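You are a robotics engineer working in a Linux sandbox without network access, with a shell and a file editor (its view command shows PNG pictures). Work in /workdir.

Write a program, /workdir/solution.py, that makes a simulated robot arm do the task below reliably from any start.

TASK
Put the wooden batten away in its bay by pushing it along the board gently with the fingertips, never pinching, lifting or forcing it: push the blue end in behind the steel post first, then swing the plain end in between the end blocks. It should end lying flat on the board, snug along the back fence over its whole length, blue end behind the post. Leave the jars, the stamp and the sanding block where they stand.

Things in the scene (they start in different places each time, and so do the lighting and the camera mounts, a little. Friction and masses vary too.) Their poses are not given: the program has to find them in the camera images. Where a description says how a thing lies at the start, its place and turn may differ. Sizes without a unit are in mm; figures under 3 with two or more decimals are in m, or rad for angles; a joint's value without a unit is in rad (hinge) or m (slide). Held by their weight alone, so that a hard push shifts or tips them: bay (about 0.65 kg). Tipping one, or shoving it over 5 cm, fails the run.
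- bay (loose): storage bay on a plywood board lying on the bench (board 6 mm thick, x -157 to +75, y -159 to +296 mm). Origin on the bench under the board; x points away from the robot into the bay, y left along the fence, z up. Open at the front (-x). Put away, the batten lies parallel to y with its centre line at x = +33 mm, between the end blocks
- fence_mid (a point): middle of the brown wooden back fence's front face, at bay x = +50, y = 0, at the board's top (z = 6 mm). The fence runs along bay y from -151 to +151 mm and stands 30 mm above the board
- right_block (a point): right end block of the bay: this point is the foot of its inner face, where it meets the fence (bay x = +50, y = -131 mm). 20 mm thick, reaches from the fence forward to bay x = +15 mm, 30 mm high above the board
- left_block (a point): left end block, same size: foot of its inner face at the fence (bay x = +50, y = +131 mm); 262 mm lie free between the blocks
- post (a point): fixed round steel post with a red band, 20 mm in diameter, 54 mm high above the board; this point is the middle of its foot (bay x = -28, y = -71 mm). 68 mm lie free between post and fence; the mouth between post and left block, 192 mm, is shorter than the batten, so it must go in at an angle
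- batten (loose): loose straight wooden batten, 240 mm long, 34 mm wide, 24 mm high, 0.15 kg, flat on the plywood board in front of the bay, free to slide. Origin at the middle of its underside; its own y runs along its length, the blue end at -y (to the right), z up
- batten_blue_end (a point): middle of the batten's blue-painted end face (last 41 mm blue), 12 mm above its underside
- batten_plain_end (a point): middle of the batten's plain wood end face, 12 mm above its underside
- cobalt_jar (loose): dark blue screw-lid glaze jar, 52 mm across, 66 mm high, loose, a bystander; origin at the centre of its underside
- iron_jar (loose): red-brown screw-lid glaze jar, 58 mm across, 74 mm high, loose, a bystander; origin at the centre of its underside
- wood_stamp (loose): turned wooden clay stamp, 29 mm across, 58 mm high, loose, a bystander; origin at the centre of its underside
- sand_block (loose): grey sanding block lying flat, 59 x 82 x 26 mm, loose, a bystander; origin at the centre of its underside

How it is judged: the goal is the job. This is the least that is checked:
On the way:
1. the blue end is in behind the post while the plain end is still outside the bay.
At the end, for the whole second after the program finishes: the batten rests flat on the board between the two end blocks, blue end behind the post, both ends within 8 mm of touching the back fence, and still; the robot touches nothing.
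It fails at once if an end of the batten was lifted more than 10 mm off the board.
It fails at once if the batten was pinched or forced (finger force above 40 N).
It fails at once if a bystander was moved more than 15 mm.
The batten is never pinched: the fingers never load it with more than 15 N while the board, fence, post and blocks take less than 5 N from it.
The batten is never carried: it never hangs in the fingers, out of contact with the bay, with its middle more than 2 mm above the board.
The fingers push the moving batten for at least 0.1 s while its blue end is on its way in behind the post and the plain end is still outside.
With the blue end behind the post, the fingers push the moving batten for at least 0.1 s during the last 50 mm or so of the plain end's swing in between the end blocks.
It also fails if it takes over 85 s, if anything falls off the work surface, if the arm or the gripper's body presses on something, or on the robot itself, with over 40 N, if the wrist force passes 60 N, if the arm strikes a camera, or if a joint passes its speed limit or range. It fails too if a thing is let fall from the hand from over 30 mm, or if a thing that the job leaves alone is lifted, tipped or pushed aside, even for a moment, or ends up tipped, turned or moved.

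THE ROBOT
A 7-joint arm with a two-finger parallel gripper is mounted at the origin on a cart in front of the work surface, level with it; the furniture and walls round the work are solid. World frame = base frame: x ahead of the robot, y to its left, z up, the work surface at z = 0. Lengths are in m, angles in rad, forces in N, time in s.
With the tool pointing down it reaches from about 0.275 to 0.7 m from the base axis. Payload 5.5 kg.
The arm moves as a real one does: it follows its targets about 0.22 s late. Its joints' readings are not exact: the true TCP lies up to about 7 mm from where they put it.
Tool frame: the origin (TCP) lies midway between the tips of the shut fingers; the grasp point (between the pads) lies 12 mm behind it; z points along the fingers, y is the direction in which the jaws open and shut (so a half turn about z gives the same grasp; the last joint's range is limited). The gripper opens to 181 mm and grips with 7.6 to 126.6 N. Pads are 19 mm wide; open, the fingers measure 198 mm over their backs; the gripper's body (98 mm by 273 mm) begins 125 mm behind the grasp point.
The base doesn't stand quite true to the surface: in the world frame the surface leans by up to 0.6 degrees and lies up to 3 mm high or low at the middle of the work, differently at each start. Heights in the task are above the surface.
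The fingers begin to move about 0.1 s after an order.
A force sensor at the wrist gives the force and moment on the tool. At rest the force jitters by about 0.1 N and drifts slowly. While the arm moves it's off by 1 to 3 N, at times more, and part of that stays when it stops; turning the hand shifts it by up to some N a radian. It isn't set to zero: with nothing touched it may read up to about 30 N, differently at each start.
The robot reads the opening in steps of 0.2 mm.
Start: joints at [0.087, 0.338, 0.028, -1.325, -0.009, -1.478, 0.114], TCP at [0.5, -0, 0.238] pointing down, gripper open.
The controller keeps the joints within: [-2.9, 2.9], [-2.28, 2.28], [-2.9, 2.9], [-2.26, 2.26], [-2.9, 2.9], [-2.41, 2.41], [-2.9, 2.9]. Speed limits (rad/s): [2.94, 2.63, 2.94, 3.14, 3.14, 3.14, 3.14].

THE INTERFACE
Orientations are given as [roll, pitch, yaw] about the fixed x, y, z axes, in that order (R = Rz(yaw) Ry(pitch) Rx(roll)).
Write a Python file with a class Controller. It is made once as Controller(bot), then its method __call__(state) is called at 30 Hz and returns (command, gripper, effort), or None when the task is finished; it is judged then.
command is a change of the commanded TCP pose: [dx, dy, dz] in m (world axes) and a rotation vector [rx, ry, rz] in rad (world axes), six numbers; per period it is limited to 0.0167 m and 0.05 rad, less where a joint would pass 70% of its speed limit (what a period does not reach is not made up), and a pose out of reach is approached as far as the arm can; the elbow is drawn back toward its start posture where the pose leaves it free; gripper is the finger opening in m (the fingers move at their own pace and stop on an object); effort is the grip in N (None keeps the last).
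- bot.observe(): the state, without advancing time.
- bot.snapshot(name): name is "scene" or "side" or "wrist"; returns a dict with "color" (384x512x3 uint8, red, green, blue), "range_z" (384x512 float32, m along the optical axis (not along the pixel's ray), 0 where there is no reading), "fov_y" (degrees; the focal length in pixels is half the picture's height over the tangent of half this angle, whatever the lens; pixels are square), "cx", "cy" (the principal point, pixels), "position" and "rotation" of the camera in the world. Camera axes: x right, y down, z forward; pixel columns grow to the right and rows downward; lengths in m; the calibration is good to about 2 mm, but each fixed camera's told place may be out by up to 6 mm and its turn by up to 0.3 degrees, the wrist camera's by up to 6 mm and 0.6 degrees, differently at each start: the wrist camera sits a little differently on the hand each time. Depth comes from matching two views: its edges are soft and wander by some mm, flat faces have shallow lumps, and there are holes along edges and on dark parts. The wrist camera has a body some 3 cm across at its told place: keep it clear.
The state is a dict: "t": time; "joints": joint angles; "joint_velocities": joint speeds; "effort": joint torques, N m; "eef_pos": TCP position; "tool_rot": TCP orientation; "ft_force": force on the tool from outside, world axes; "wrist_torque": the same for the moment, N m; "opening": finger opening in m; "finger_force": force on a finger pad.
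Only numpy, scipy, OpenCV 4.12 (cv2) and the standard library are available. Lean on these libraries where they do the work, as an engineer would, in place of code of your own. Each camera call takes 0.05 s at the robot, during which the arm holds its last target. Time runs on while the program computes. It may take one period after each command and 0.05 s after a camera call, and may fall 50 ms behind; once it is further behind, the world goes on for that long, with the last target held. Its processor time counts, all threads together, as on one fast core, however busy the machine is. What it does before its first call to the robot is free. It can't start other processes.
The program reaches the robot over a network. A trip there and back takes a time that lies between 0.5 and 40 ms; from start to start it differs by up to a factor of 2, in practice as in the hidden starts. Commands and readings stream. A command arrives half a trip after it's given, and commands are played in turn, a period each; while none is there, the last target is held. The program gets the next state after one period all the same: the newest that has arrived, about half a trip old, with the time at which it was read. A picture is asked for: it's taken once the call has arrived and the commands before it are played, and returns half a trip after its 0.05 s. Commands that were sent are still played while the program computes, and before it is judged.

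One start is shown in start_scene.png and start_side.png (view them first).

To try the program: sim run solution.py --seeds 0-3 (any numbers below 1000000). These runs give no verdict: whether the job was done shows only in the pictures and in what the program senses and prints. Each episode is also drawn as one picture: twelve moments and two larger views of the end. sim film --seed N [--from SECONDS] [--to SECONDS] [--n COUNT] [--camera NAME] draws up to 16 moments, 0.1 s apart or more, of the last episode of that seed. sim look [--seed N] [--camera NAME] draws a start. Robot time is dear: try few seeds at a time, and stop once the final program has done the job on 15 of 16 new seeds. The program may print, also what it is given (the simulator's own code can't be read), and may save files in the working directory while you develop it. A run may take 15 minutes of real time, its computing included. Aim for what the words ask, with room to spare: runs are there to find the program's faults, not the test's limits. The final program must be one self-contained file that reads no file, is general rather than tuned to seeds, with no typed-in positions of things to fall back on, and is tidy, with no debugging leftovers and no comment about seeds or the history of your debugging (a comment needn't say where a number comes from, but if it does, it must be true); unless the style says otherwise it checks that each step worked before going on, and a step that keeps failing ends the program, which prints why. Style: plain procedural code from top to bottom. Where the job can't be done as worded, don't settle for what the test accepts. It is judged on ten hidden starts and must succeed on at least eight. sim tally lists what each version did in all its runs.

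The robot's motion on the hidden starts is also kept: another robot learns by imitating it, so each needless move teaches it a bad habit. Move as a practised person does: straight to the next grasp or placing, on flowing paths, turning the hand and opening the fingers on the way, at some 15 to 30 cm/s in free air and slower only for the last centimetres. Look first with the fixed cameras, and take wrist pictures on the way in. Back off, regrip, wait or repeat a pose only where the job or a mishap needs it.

View /workdir/start_scene.png

View /workdir/start_side.png

```bash
cd /workdir; ls -la; sim --help; sim run --help; sim look --help; sim film --help; nproc; python3 -c "import numpy,scipy,cv2;print(numpy.__version__,scipy.__version__)"; python3 -c "import matplotlib"
```

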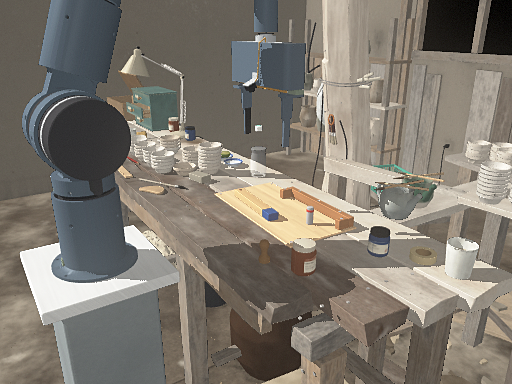

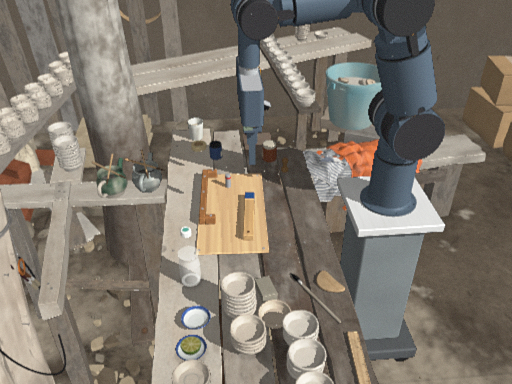

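```text
total 684
drwxr-xr-x  3 agent agent   4096 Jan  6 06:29 .
drwxr-xr-x 23 root  root    4096 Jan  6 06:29 ..
drwxr-xr-x  2 agent agent   4096 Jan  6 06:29 pics
-rw-r--r--  1 agent agent 330978 Jan  1  1970 start_scene.png
-rw-r--r--  1 agent agent 352301 Jan  1  1970 start_side.png
usage: sim [-h] {run,look,film,tally} ...

positional arguments:
  {run,look,film,tally}

options:
  -h, --help            show this help message and exit
usage: sim run [-h] [--seeds SEEDS] [--film] program

positional arguments:
  program

options:
  -h, --help     show this help message and exit
  --seeds SEEDS
  --film
usage: sim look [-h] [--seed SEED] [--camera CAMERA]

options:
  -h, --help       show this help message and exit
  --seed SEED
  --camera CAMERA
usage: sim film [-h] [--seed SEED] [--from START] [--to STOP] [--n N]
                [--camera CAMERA]

options:
  -h, --help       show this help message and exit
  --seed SEED
  --from START
  --to STOP
  --n N
  --camera CAMERA
4
2.3.5 1.16.1
Traceback (most recent call last):
  File "<string>", line 1, in <module>
    import matplotlib
ModuleNotFoundError: No module named 'matplotlib'
```

```bash
cd /workdir; mkdir -p d; cat > grab.py <<'E'
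import numpy as np, pickle, time
class Controller:
    def __init__(s,bot):
        s.bot=bot
    def __call__(s,st):
        d={n:s.bot.snapshot(n) for n in ("scene","side","wrist")}
        d['st']=st
        print(st)
        for n in ("scene","side","wrist"): print(n,{k:v for k,v in d[n].items() if k not in('color','range_z')})
        pickle.dump(d,open('/workdir/d/g_%d.pkl'%(time.time()*1000),'wb'))
        return None
E
sim run grab.py --seeds 0-5; ls d pics
```

```text
seed 0: ran (1.57 s)
  peaks (forces smoothed over 0.04 s; joint_speed as a share of its limit): {'wrist_N': 0.02, 'joint_speed': 0.0}
  printed:
    {'t': 0.0, 'joints': array([ 0.08679243,  0.33867253,  0.02810914, -1.32553447, -0.00920052,
           -1.47852696,  0.11412103]), 'joint_velocities': array([-2.42775746e-03, -8.96289961e-04, -1.97033146e-03,  9.25415626e-05,
            1.20527224e-03,  3.63261938e-03,  3.54882604e-04]), 'effort': array([-3.36219227e-01, -7.18111628e+01, -3.55402790e+00,  3.45401388e+01,
           -2.47570574e+00, -2.61039592e-02,  2.41107589e-02]), 'eef_pos': array([4.99708405e-01, 6.14098389e-05, 2.38052555e-01]), 'tool_rot': array([-3.14153197e+00,  1.02702093e-03,  4.17634482e-05]), 'ft_force': array([  4.05660745,   7.83853307, -13.13220467]), 'wrist_torque': array([ 0.14604349, -0.10672563, -0.02163731]), 'finger_force': 0.0, 'opening': 0.18077200000000002}
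    scene {'fov_y': 47.02512777599141, 'cx': 262.5125551723057, 'cy': 194.6001176555742, 'position': array([-0.22148645, -1.02880537,  0.53411112]), 'rotation': array([-1.94364014,  0.03377364, -0.62690887])}
    side {'fov_y': 41.74707863397201, 'cx': 249.43215042891853, 'cy': 199.1496677191415, 'position': array([0.57643071, 1.41686161, 1.06593356]), 'rotation': array([-2.18921267,  0.0097437 ,  3.07910645])}
    wrist {'fov_y': 63.80544704440254, 'cx': 259.3989318904331, 'cy': 188.09003643507793, 'position': array([ 0.584644  , -0.01980022,  0.48114489]), 'rotation': array([ 2.90641481e+00, -1.22503681e-03, -1.57048125e+00])}
seed 1: ran (1.57 s)
  peaks (forces smoothed over 0.04 s; joint_speed as a share of its limit): {'wrist_N': 0.01, 'joint_speed': 0.0}
  printed:
    {'t': 0.0, 'joints': array([ 0.08680388,  0.33867613,  0.02808435, -1.32554915, -0.00919804,
           -1.47849465,  0.11409459]), 'joint_velocities': array([-2.08280722e-03, -6.11751529e-05,  2.59181168e-03,  1.92352227e-03,
            1.47267966e-03,  2.02959965e-03,  1.05128581e-03]), 'effort': array([-1.73616886e-01, -7.08169229e+01, -3.30822761e+00,  3.46601591e+01,
           -2.41624627e+00,  2.71653832e-02,  2.36318648e-02]), 'eef_pos': array([4.99713211e-01, 5.65689678e-05, 2.38046619e-01]), 'tool_rot': array([-3.14153599e+00,  1.01265683e-03,  5.61755457e-05]), 'ft_force': array([ 1.1788173 , -7.44294687, -3.38551374]), 'wrist_torque': array([-0.01591025,  0.03509182, -0.10896577]), 'finger_force': 0.0, 'opening': 0.18077200000000002}
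    scene {'fov_y': 47.02512777599141, 'cx': 262.5125551723057, 'cy': 194.6001176555742, 'position': array([-0.20091276, -1.00713511,  0.54599695]), 'rotation': array([-1.95444607,  0.00940029, -0.6247529 ])}
    side {'fov_y': 41.74707863397201, 'cx': 249.43215042891853, 'cy': 199.1496677191415, 'position': array([0.6027574 , 1.42835532, 1.07689876]), 'rotation': array([-2.19264055e+00, -1.73997763e-03,  3.06806434e+00])}
    wrist {'fov_y': 63.80544704440254, 'cx': 259.3989318904331, 'cy': 188.09003643507793, 'position': array([ 0.5846415 , -0.01979972,  0.4811454 ]), 'rotation': array([ 2.90641918e+00, -1.22825901e-03, -1.57048873e+00])}
seed 2: ran (1.54 s)
  peaks (forces smoothed over 0.04 s; joint_speed as a share of its limit): {'wrist_N': 0.02, 'joint_speed': 0.0}
  printed:
    {'t': 0.0, 'joints': array([ 0.08682406,  0.33868793,  0.02810017, -1.32553529, -0.00921087,
           -1.47847986,  0.11410346]), 'joint_velocities': array([ 0.00154197,  0.00077183,  0.00143133, -0.00145659,  0.00128958,
            0.00019447,  0.00030184]), 'effort': array([-3.69103734e-01, -5.56153129e+01, -3.62989918e+00,  3.45191641e+01,
           -2.47687173e+00, -3.99590895e-02, -4.35630533e-03]), 'eef_pos': array([4.99727840e-01, 7.02990231e-05, 2.38045657e-01]), 'tool_rot': array([-3.14154123e+00,  9.94958494e-04,  8.34617531e-05]), 'ft_force': array([ -0.30292894,  -2.86069027, -11.26178439]), 'wrist_torque': array([ 0.1957731 , -0.01325162, -0.00399637]), 'finger_force': 0.0, 'opening': 0.18077200000000002}
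    scene {'fov_y': 47.02512777599141, 'cx': 262.5125551723057, 'cy': 194.6001176555742, 'position': array([-0.22719683, -1.02986999,  0.53659454]), 'rotation': array([-1.94820263e+00, -1.44309145e-03, -6.19434740e-01])}
    side {'fov_y': 41.74707863397201, 'cx': 249.43215042891853, 'cy': 199.1496677191415, 'position': array([0.59701087, 1.41523008, 1.08306258]), 'rotation': array([-2.20583032,  0.02136618,  3.07420535])}
    wrist {'fov_y': 63.80544704440254, 'cx': 259.3989318904331, 'cy': 188.09003643507793, 'position': array([ 0.58464842, -0.01978519,  0.48113307]), 'rotation': array([ 2.90641298e+00, -1.22466496e-03, -1.57048004e+00])}
seed 3: ran (1.57 s)
  peaks (forces smoothed over 0.04 s; joint_speed as a share of its limit): {'wrist_N': 0.05, 'joint_speed': 0.0}
  printed:
    {'t': 0.0, 'joints': array([ 0.08680684,  0.33869077,  0.02808515, -1.32553559, -0.00917963,
           -1.47849488,  0.11410746]), 'joint_velocities': array([ 1.86264777e-04,  1.25099240e-03, -2.52754329e-04, -1.59708418e-03,
            2.90631784e-05, -1.30895433e-03,  9.71425174e-05]), 'effort': array([ 4.96131550e-02, -5.61919950e+01, -3.56261296e+00,  2.55965301e+01,
           -1.77859324e+00, -6.21065205e-02,  2.92286468e-02]), 'eef_pos': array([4.99717482e-01, 6.73321406e-05, 2.38042881e-01]), 'tool_rot': array([-3.14151729e+00,  1.01611306e-03,  4.51976756e-05]), 'ft_force': array([ 3.69078462, -0.02719037,  0.32055018]), 'wrist_torque': array([-0.0046728 , -0.05495672, -0.00116111]), 'finger_force': 0.0, 'opening': 0.18077200000000002}
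    scene {'fov_y': 47.02512777599141, 'cx': 262.5125551723057, 'cy': 194.6001176555742, 'position': array([-0.22208003, -1.01600408,  0.53738095]), 'rotation': array([-1.9418651 , -0.03149787, -0.59824788])}
    side {'fov_y': 41.74707863397201, 'cx': 249.43215042891853, 'cy': 199.1496677191415, 'position': array([0.56522545, 1.41717069, 1.07271629]), 'rotation': array([-2.20326729, -0.01151309,  3.11008916])}
    wrist {'fov_y': 63.80544704440254, 'cx': 259.3989318904331, 'cy': 188.09003643507793, 'position': array([ 0.58464894, -0.01979831,  0.48113897]), 'rotation': array([ 2.90641185e+00, -1.22675085e-03, -1.57048499e+00])}
seed 4: ran (1.57 s)
  peaks (forces smoothed over 0.04 s; joint_speed as a share of its limit): {'wrist_N': 0.01, 'joint_speed': 0.0}
  printed:
    {'t': 0.0, 'joints': array([ 0.08680622,  0.33868065,  0.02808882, -1.32552744, -0.0091957 ,
           -1.47850161,  0.11407823]), 'joint_velocities': array([-7.33253836e-04, -1.09881580e-03, -1.26789323e-03,  8.02096232e-04,
            9.93014194e-04, -7.01875971e-04, -3.48191914e-06]), 'effort': array([-5.25742713e-02, -7.11922021e+01, -3.32688741e+00,  2.57517083e+01,
           -1.77755475e+00,  4.52393656e-02, -1.05844344e-02]), 'eef_pos': array([4.99720494e-01, 6.17918567e-05, 2.38051625e-01]), 'tool_rot': array([-3.14153091e+00,  1.00289929e-03,  7.86802955e-05]), 'ft_force': array([-9.17152568, -0.75585319, -2.78070663]), 'wrist_torque': array([ 0.01093361,  0.24134771, -0.04031154]), 'finger_force': 0.0, 'opening': 0.18077200000000002}
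    scene {'fov_y': 47.02512777599141, 'cx': 262.5125551723057, 'cy': 194.6001176555742, 'position': array([-0.20686876, -1.00263119,  0.57030345]), 'rotation': array([-1.97946534e+00,  8.24166658e-05, -6.22969263e-01])}
    side {'fov_y': 41.74707863397201, 'cx': 249.43215042891853, 'cy': 199.1496677191415, 'position': array([0.58919077, 1.43093961, 1.07913594]), 'rotation': array([-2.18504894, -0.02907152,  3.11330316])}
    wrist {'fov_y': 63.80544704440254, 'cx': 259.3989318904331, 'cy': 188.09003643507793, 'position': array([ 0.58464075, -0.01980146,  0.48114328]), 'rotation': array([ 2.90641644e+00, -1.22912744e-03, -1.57049004e+00])}
seed 5: ran (1.57 s)
  peaks (forces smoothed over 0.04 s; joint_speed as a share of its limit): {'wrist_N': 0.01, 'joint_speed': 0.0}
  printed:
    {'t': 0.0, 'joints': array([ 0.08681358,  0.33867167,  0.0280934 , -1.32555771, -0.00919012,
           -1.47851618,  0.11407463]), 'joint_velocities': array([-0.00120501, -0.00216362,  0.00085312, -0.0003459 ,  0.00095834,
           -0.0027863 , -0.00136592]), 'effort': array([-4.76554618e-01, -7.18692640e+01, -3.63271881e+00,  3.45006798e+01,
           -1.83339083e+00, -3.68635750e-02,  3.46697931e-02]), 'eef_pos': array([4.99700038e-01, 6.80401622e-05, 2.38044909e-01]), 'tool_rot': array([-3.14152817e+00,  1.03927521e-03,  9.37168599e-05]), 'ft_force': array([ 1.81107281, -9.22599871, -1.79768798]), 'wrist_torque': array([-0.62876328, -0.15008144,  0.16042501]), 'finger_force': 0.0, 'opening': 0.18077200000000002}
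    scene {'fov_y': 47.02512777599141, 'cx': 262.5125551723057, 'cy': 194.6001176555742, 'position': array([-0.21457935, -1.00274027,  0.52895341]), 'rotation': array([-1.92745602,  0.01854913, -0.63652791])}
    side {'fov_y': 41.74707863397201, 'cx': 249.43215042891853, 'cy': 199.1496677191415, 'position': array([0.60498331, 1.40837579, 1.07570063]), 'rotation': array([-2.20980164,  0.01654042,  3.05527476])}
    wrist {'fov_y': 63.80544704440254, 'cx': 259.3989318904331, 'cy': 188.09003643507793, 'position': array([ 0.58464802, -0.01978711,  0.48113704]), 'rotation': array([ 2.90641457e+00, -1.22383040e-03, -1.57047804e+00])}
6 run
d:
g_1799217017028.pkl
g_1799217017042.pkl
g_1799217017156.pkl
g_1799217017438.pkl
g_1799217020916.pkl
g_1799217021121.pkl

pics:
```

```bash
cd /workdir; cat > v.py <<'E'
import pickle,glob,cv2,numpy as np
from scipy.spatial.transform import Rotation as R
def cloud(s):
    z=s['range_z'];f=192/np.tan(np.radians(s['fov_y'])/2)
    v,u=np.mgrid[:384,:512]
    P=np.dstack([(u-s['cx'])/f*z,(v-s['cy'])/f*z,z])
    return P@R.from_euler('xyz',s['rotation']).as_matrix().T+s['position']
if __name__=='__main__':
  W=[];H=[];S=[]
  for fn in sorted(glob.glob('d/g_*')):
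    d=pickle.load(open(fn,'rb'))
    s=d['wrist'];P=cloud(s)
    h=cv2.applyColorMap(np.clip((P[...,2]+.01)/.07*255,0,255).astype('u1'),cv2.COLORMAP_TURBO);h[s['range_z']==0]=0
    W.append(s['color'][...,::-1]);H.append(h)
    s=d['side'];P=cloud(s)
    h=cv2.applyColorMap(np.clip((P[...,2]+.01)/.07*255,0,255).astype('u1'),cv2.COLORMAP_TURBO);h[s['range_z']==0]=0
    S.append(cv2.resize(np.hstack([s['color'][120:300,150:330,::-1],h[120:300,150:330]]),None,fx=2,fy=2))
  g=lambda L,n:np.vstack([np.hstack(L[i:i+n]) for i in range(0,6,n)])
  cv2.imwrite('pics/w.png',g(W,3));cv2.imwrite('pics/h.png',g(H,3));cv2.imwrite('pics/s.png',g(S,2))
E
python3 v.py
```

View /workdir/pics/w.png

View /workdir/pics/h.png

View /workdir/pics/s.png

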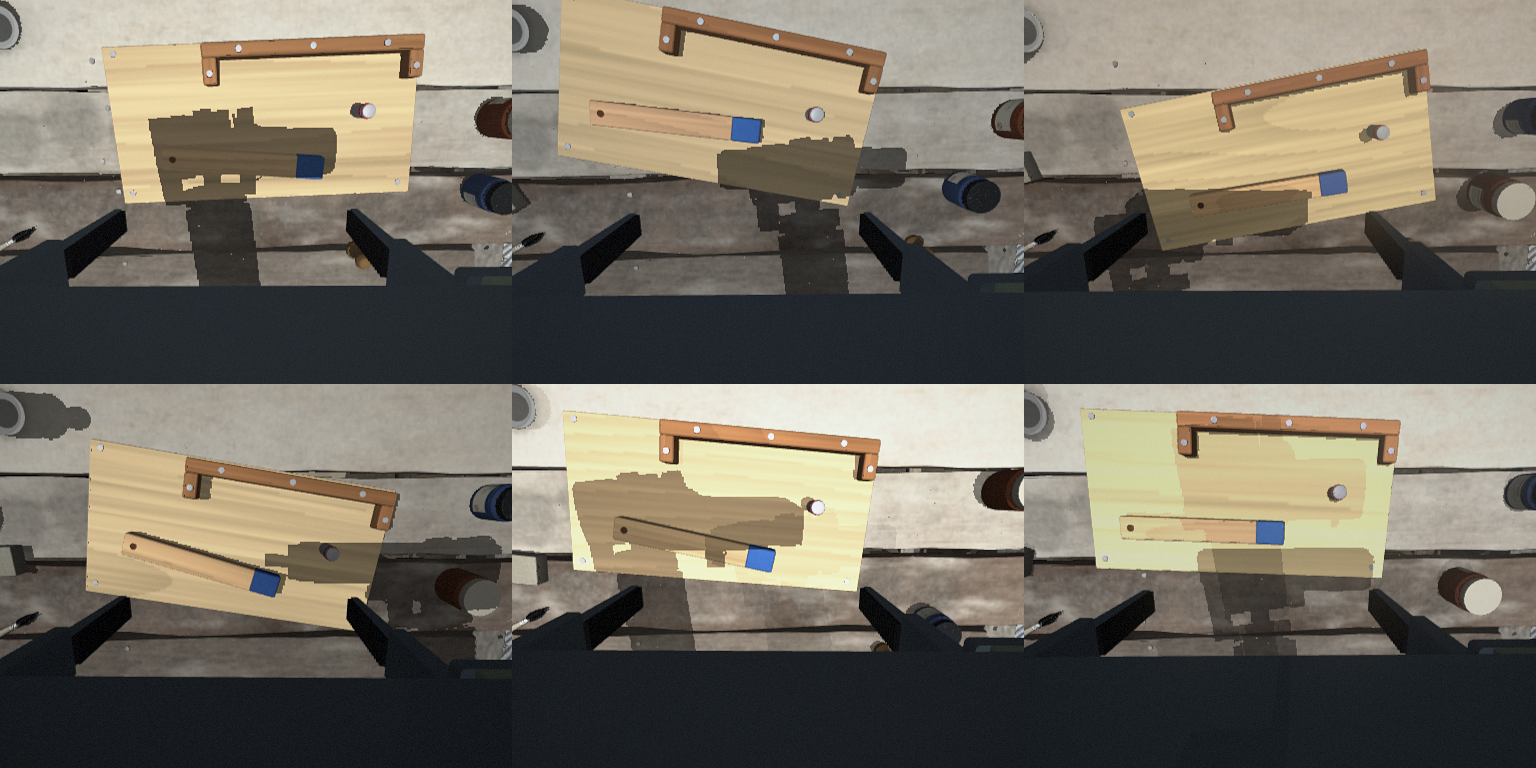

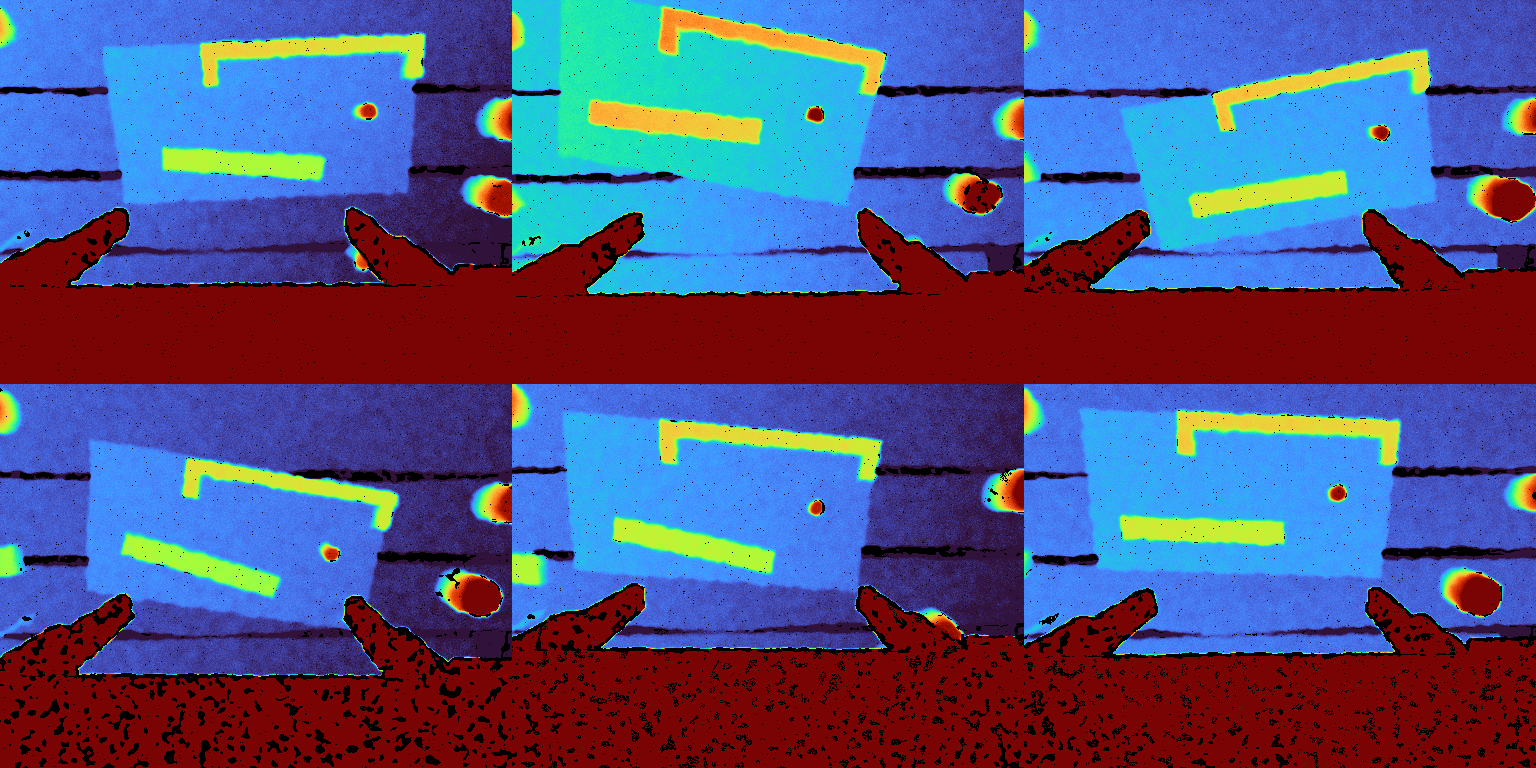

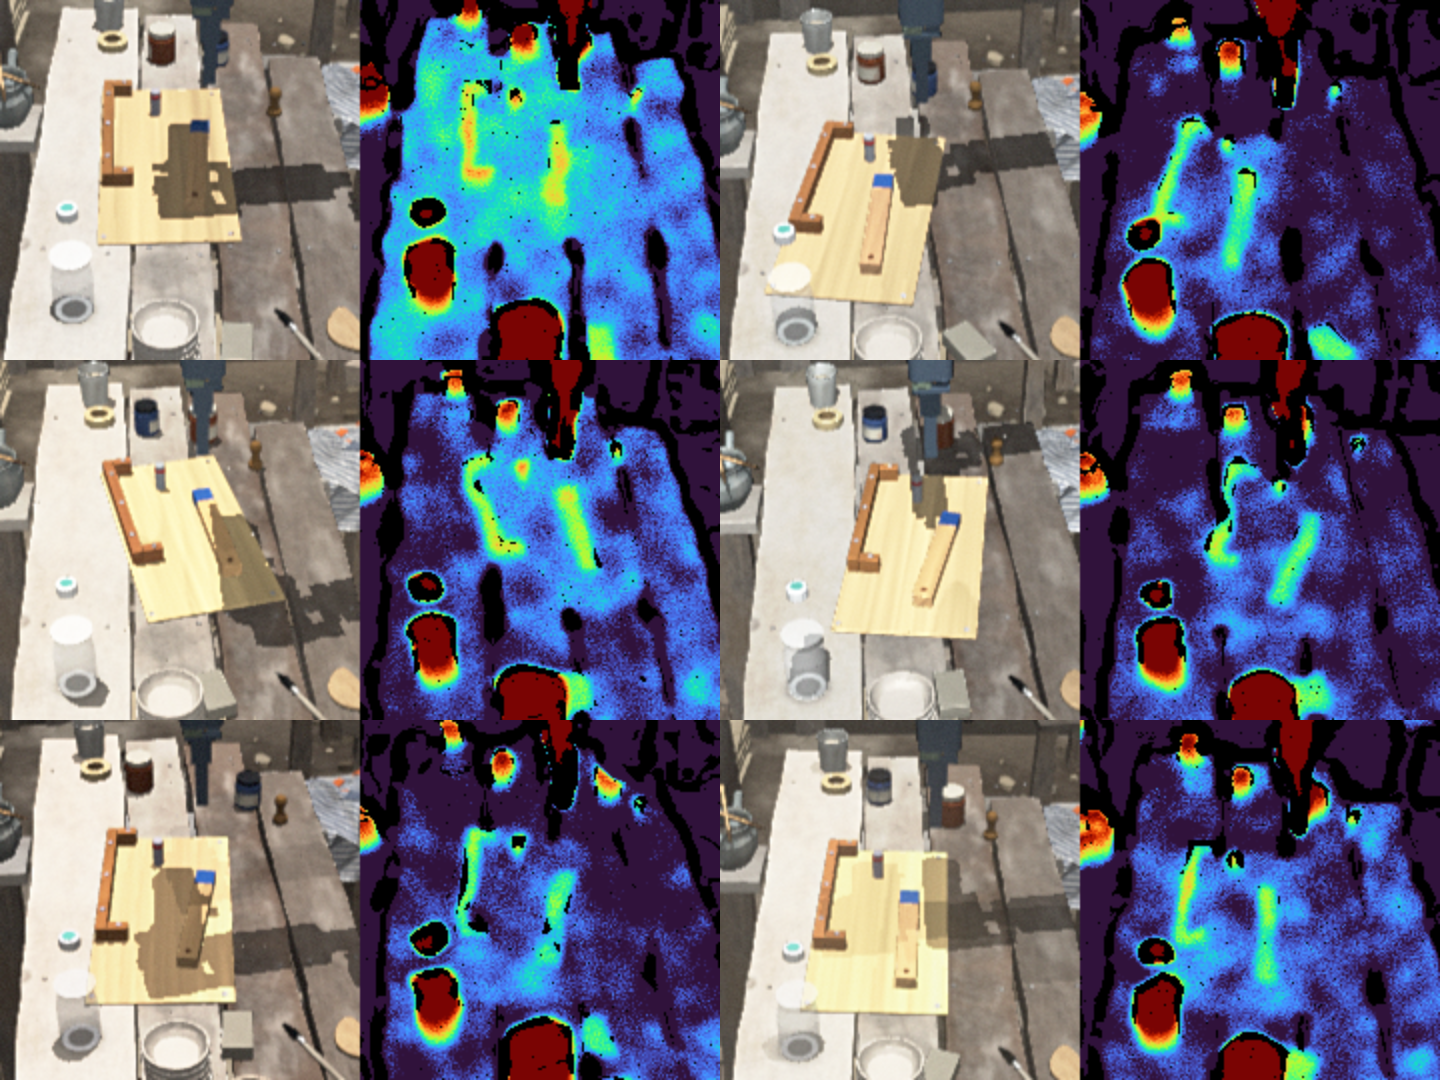

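```bash
cd /workdir; cat > grab2.py <<'E'
import numpy as np, pickle, time
def job(bot):
    st=yield
    L=[];log=[]
    def snap():
        d={n:bot.snapshot(n) for n in ("scene","side","wrist")};d['st']=bot.observe();L.append(d)
    snap()
    for i in range(45):
        st=yield (np.array([0,0,-0.005 if i<30 else 0,0,0,0]),0.1,10);log.append(st)
    snap()
    for i in range(45):
        st=yield (np.array([0,0.004 if i<15 else 0,0,0,0,0]),0.003,10);log.append(st)
    snap()
    pickle.dump(L,open('/workdir/d/f.pkl','wb'))
    for s in log[::2]: print(round(s['t'],3),s['eef_pos'].round(4),round(s['opening'],4),s['ft_force'].round(1),s['finger_force'])
class Controller:
    def __init__(s,bot):
        s.g=job(bot);next(s.g)
    def __call__(s,st):
        try: return s.g.send(st)
        except StopIteration: return None
E
sim run grab2.py --seeds 6; cat > v2.py <<'E'
from v import *
L=pickle.load(open('d/f.pkl','rb'))
rows=[]
for d in L:
    s=d['wrist'];P=cloud(s);st=d['st']
    T=(P-st['eef_pos'])@R.from_euler('xyz',st['tool_rot']).as_matrix()
    ok=(s['range_z']>0)&(T[...,2]<0.02)
    T=T[ok]*1000
    im=np.full((384,1000,3),255,'u1')
    for g in range(-100,101,10):
        cv2.line(im,(350+3*g,0),(350+3*g,384),(220,220,220) if g else (0,0,0));cv2.line(im,(0,350+3*g),(1000,350+3*g),(220,220,220) if g else (0,0,0))
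        if abs(g)<=40: cv2.line(im,(850+3*g,0),(850+3*g,384),(220,220,220) if g else (0,0,0))
    for x,y,z in T:
        r=int(350+3*z)
        if 0<=r<384:
            if abs(y)<116: im[r,int(350+3*y)]=(255,0,0)
            if abs(x)<45: im[r,int(850+3*x)]=(0,0,255)
    rows.append(np.hstack([s['color'][...,::-1],im]))
cv2.imwrite('pics/f.png',np.vstack(rows))
cv2.imwrite('pics/f2.png',np.hstack([cv2.resize(d['scene']['color'][60:240,200:330,::-1],None,fx=4,fy=4,interpolation=cv2.INTER_CUBIC) for d in L]))
E
python3 v2.py; ls pics
```

View /workdir/pics/f.png

View /workdir/pics/f2.png

```text
seed 6: ran (5.03 s)
  peaks (forces smoothed over 0.04 s; joint_speed as a share of its limit): {'wrist_N': 1.38, 'joint_speed': 0.13}
  printed:
    0.258 [4.997e-01 1.000e-04 2.381e-01] 0.1808 [-4.1 10.4  1.1] 0.0
    0.325 [0.4997 0.     0.2381] 0.1808 [-4.1 10.4  1.1] 0.0
    0.392 [5.004e-01 1.000e-04 2.379e-01] 0.1784 [-4.7 10.4  2.3] 0.0
    0.458 [5.026e-01 4.000e-04 2.351e-01] 0.1674 [-3.2 10.   2.4] 0.0
    0.525 [5.027e-01 3.000e-04 2.292e-01] 0.1538 [-4.3 10.6  2.2] 0.0
    0.592 [ 5.019e-01 -5.000e-04  2.212e-01] 0.1393 [-4.  10.5  2. ] 0.0
    0.658 [ 0.5016 -0.0013  0.2123] 0.1249 [-3.9 10.3  0.8] 0.0
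    0.725 [ 0.5017 -0.0015  0.2028] 0.1104 [-4.1 10.5  2. ] 0.0
    0.792 [ 0.5017 -0.0013  0.1929] 0.1025 [-4.6 10.   2. ] 0.0
    0.858 [ 0.5018 -0.0012  0.1831] 0.1006 [-3.9 10.5  1.7] 0.0
    0.925 [ 0.5018 -0.0011  0.1731] 0.1001 [-4.3 10.8  1.1] 0.0
    0.992 [ 0.5019 -0.0011  0.1632] 0.1001 [-4.2 10.7  1.5] 0.0
    1.058 [ 0.5019 -0.0011  0.1532] 0.0999 [-4.3 10.2  0.6] 0.0
    1.125 [ 0.502  -0.0011  0.1433] 0.0999 [-3.7 10.9  1.4] 0.0
    1.192 [ 0.502  -0.001   0.1333] 0.0999 [-3.6 10.4  2.1] 0.0
    1.258 [ 0.5021 -0.001   0.1233] 0.0999 [-3.4  9.9  1.9] 0.0
    1.325 [ 0.5021 -0.001   0.1133] 0.0999 [-3.  10.6  1.2] 0.0
    1.392 [ 0.5014 -0.001   0.1043] 0.0999 [-4.1 10.  -0.2] 0.0
    1.458 [ 0.5005 -0.0008  0.0978] 0.0999 [-4.  10.9  0.5] 0.0
    1.525 [ 0.5003 -0.0007  0.0939] 0.0999 [-4.1 10.1  1.1] 0.0
    1.592 [ 5.005e-01 -5.000e-04  9.180e-02] 0.0999 [-4.3 10.2  1.3] 0.0
    1.658 [ 5.007e-01 -4.000e-04  9.080e-02] 0.0999 [-4.2 10.2  1.1] 0.0
    1.725 [ 5.008e-01 -2.000e-04  9.030e-02] 0.0999 [-4.2 10.3  1.1] 0.0
    2.033 [ 0.5002 -0.      0.0888] 0.0999 [-4.2 10.4  1.1] 0.0
    2.1 [5.002e-01 2.000e-04 8.870e-02] 0.0999 [-4.5  9.8  1.3] 0.0
    2.167 [0.5001 0.0021 0.0886] 0.0925 [-4.   9.5  1. ] 0.0
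    2.233 [0.5    0.006  0.0886] 0.0798 [-4.1  9.5  0.9] 0.0
    2.3 [0.4998 0.0117 0.0886] 0.0657 [-4.3 10.5  1.3] 0.0
    2.367 [0.4997 0.0184 0.0886] 0.0513 [-4.6 10.6  0.8] 0.0
    2.433 [0.4994 0.0257 0.0885] 0.0368 [-4.3  9.7  1. ] 0.0
    2.5 [0.499  0.0343 0.0882] 0.0224 [-3.6  9.4  1.8] 0.0
    2.567 [0.4984 0.0433 0.0875] 0.0089 [-3.6 11.   1.6] 0.0
    2.633 [0.4979 0.0505 0.0869] 0.0045 [-4.1 11.4  1.7] 0.0
    2.7 [0.4974 0.0552 0.0864] 0.0034 [-4.3 11.7  1.2] 0.0
    2.767 [0.4977 0.0575 0.0864] 0.0031 [-4.5 10.8  0.7] 0.0
    2.833 [0.4986 0.0587 0.087 ] 0.0031 [-3.9 10.3  1.4] 0.0
    2.9 [0.4992 0.0593 0.0876] 0.0029 [-4.3 10.4  1.2] 0.0
    2.967 [0.4996 0.0597 0.0879] 0.0029 [-4.1 10.2  1. ] 0.0
    3.033 [0.4997 0.06   0.088 ] 0.0029 [-4.4 10.3  1.1] 0.0
    3.1 [0.4998 0.0603 0.0881] 0.0029 [-4.1 10.5  1.2] 0.0
    3.167 [0.4999 0.0606 0.0882] 0.0029 [-4.2 10.4  1.3] 0.0
    3.233 [0.5    0.0609 0.0882] 0.0029 [-4.1 10.4  1.4] 0.0
    3.3 [0.5001 0.0612 0.0882] 0.0029 [-4.1 10.3  1.2] 0.0
    3.367 [0.5001 0.0615 0.0882] 0.0029 [-4.3 10.4  1.2] 0.0
    3.433 [0.5002 0.0615 0.0883] 0.0029 [-4.2 10.5  1.3] 0.0
seed 6 drawn, picture: /workdir/pics/film_7_6.png
1 run
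f.png
f2.png
film_7_6.png
h.png
s.png
w.png
```

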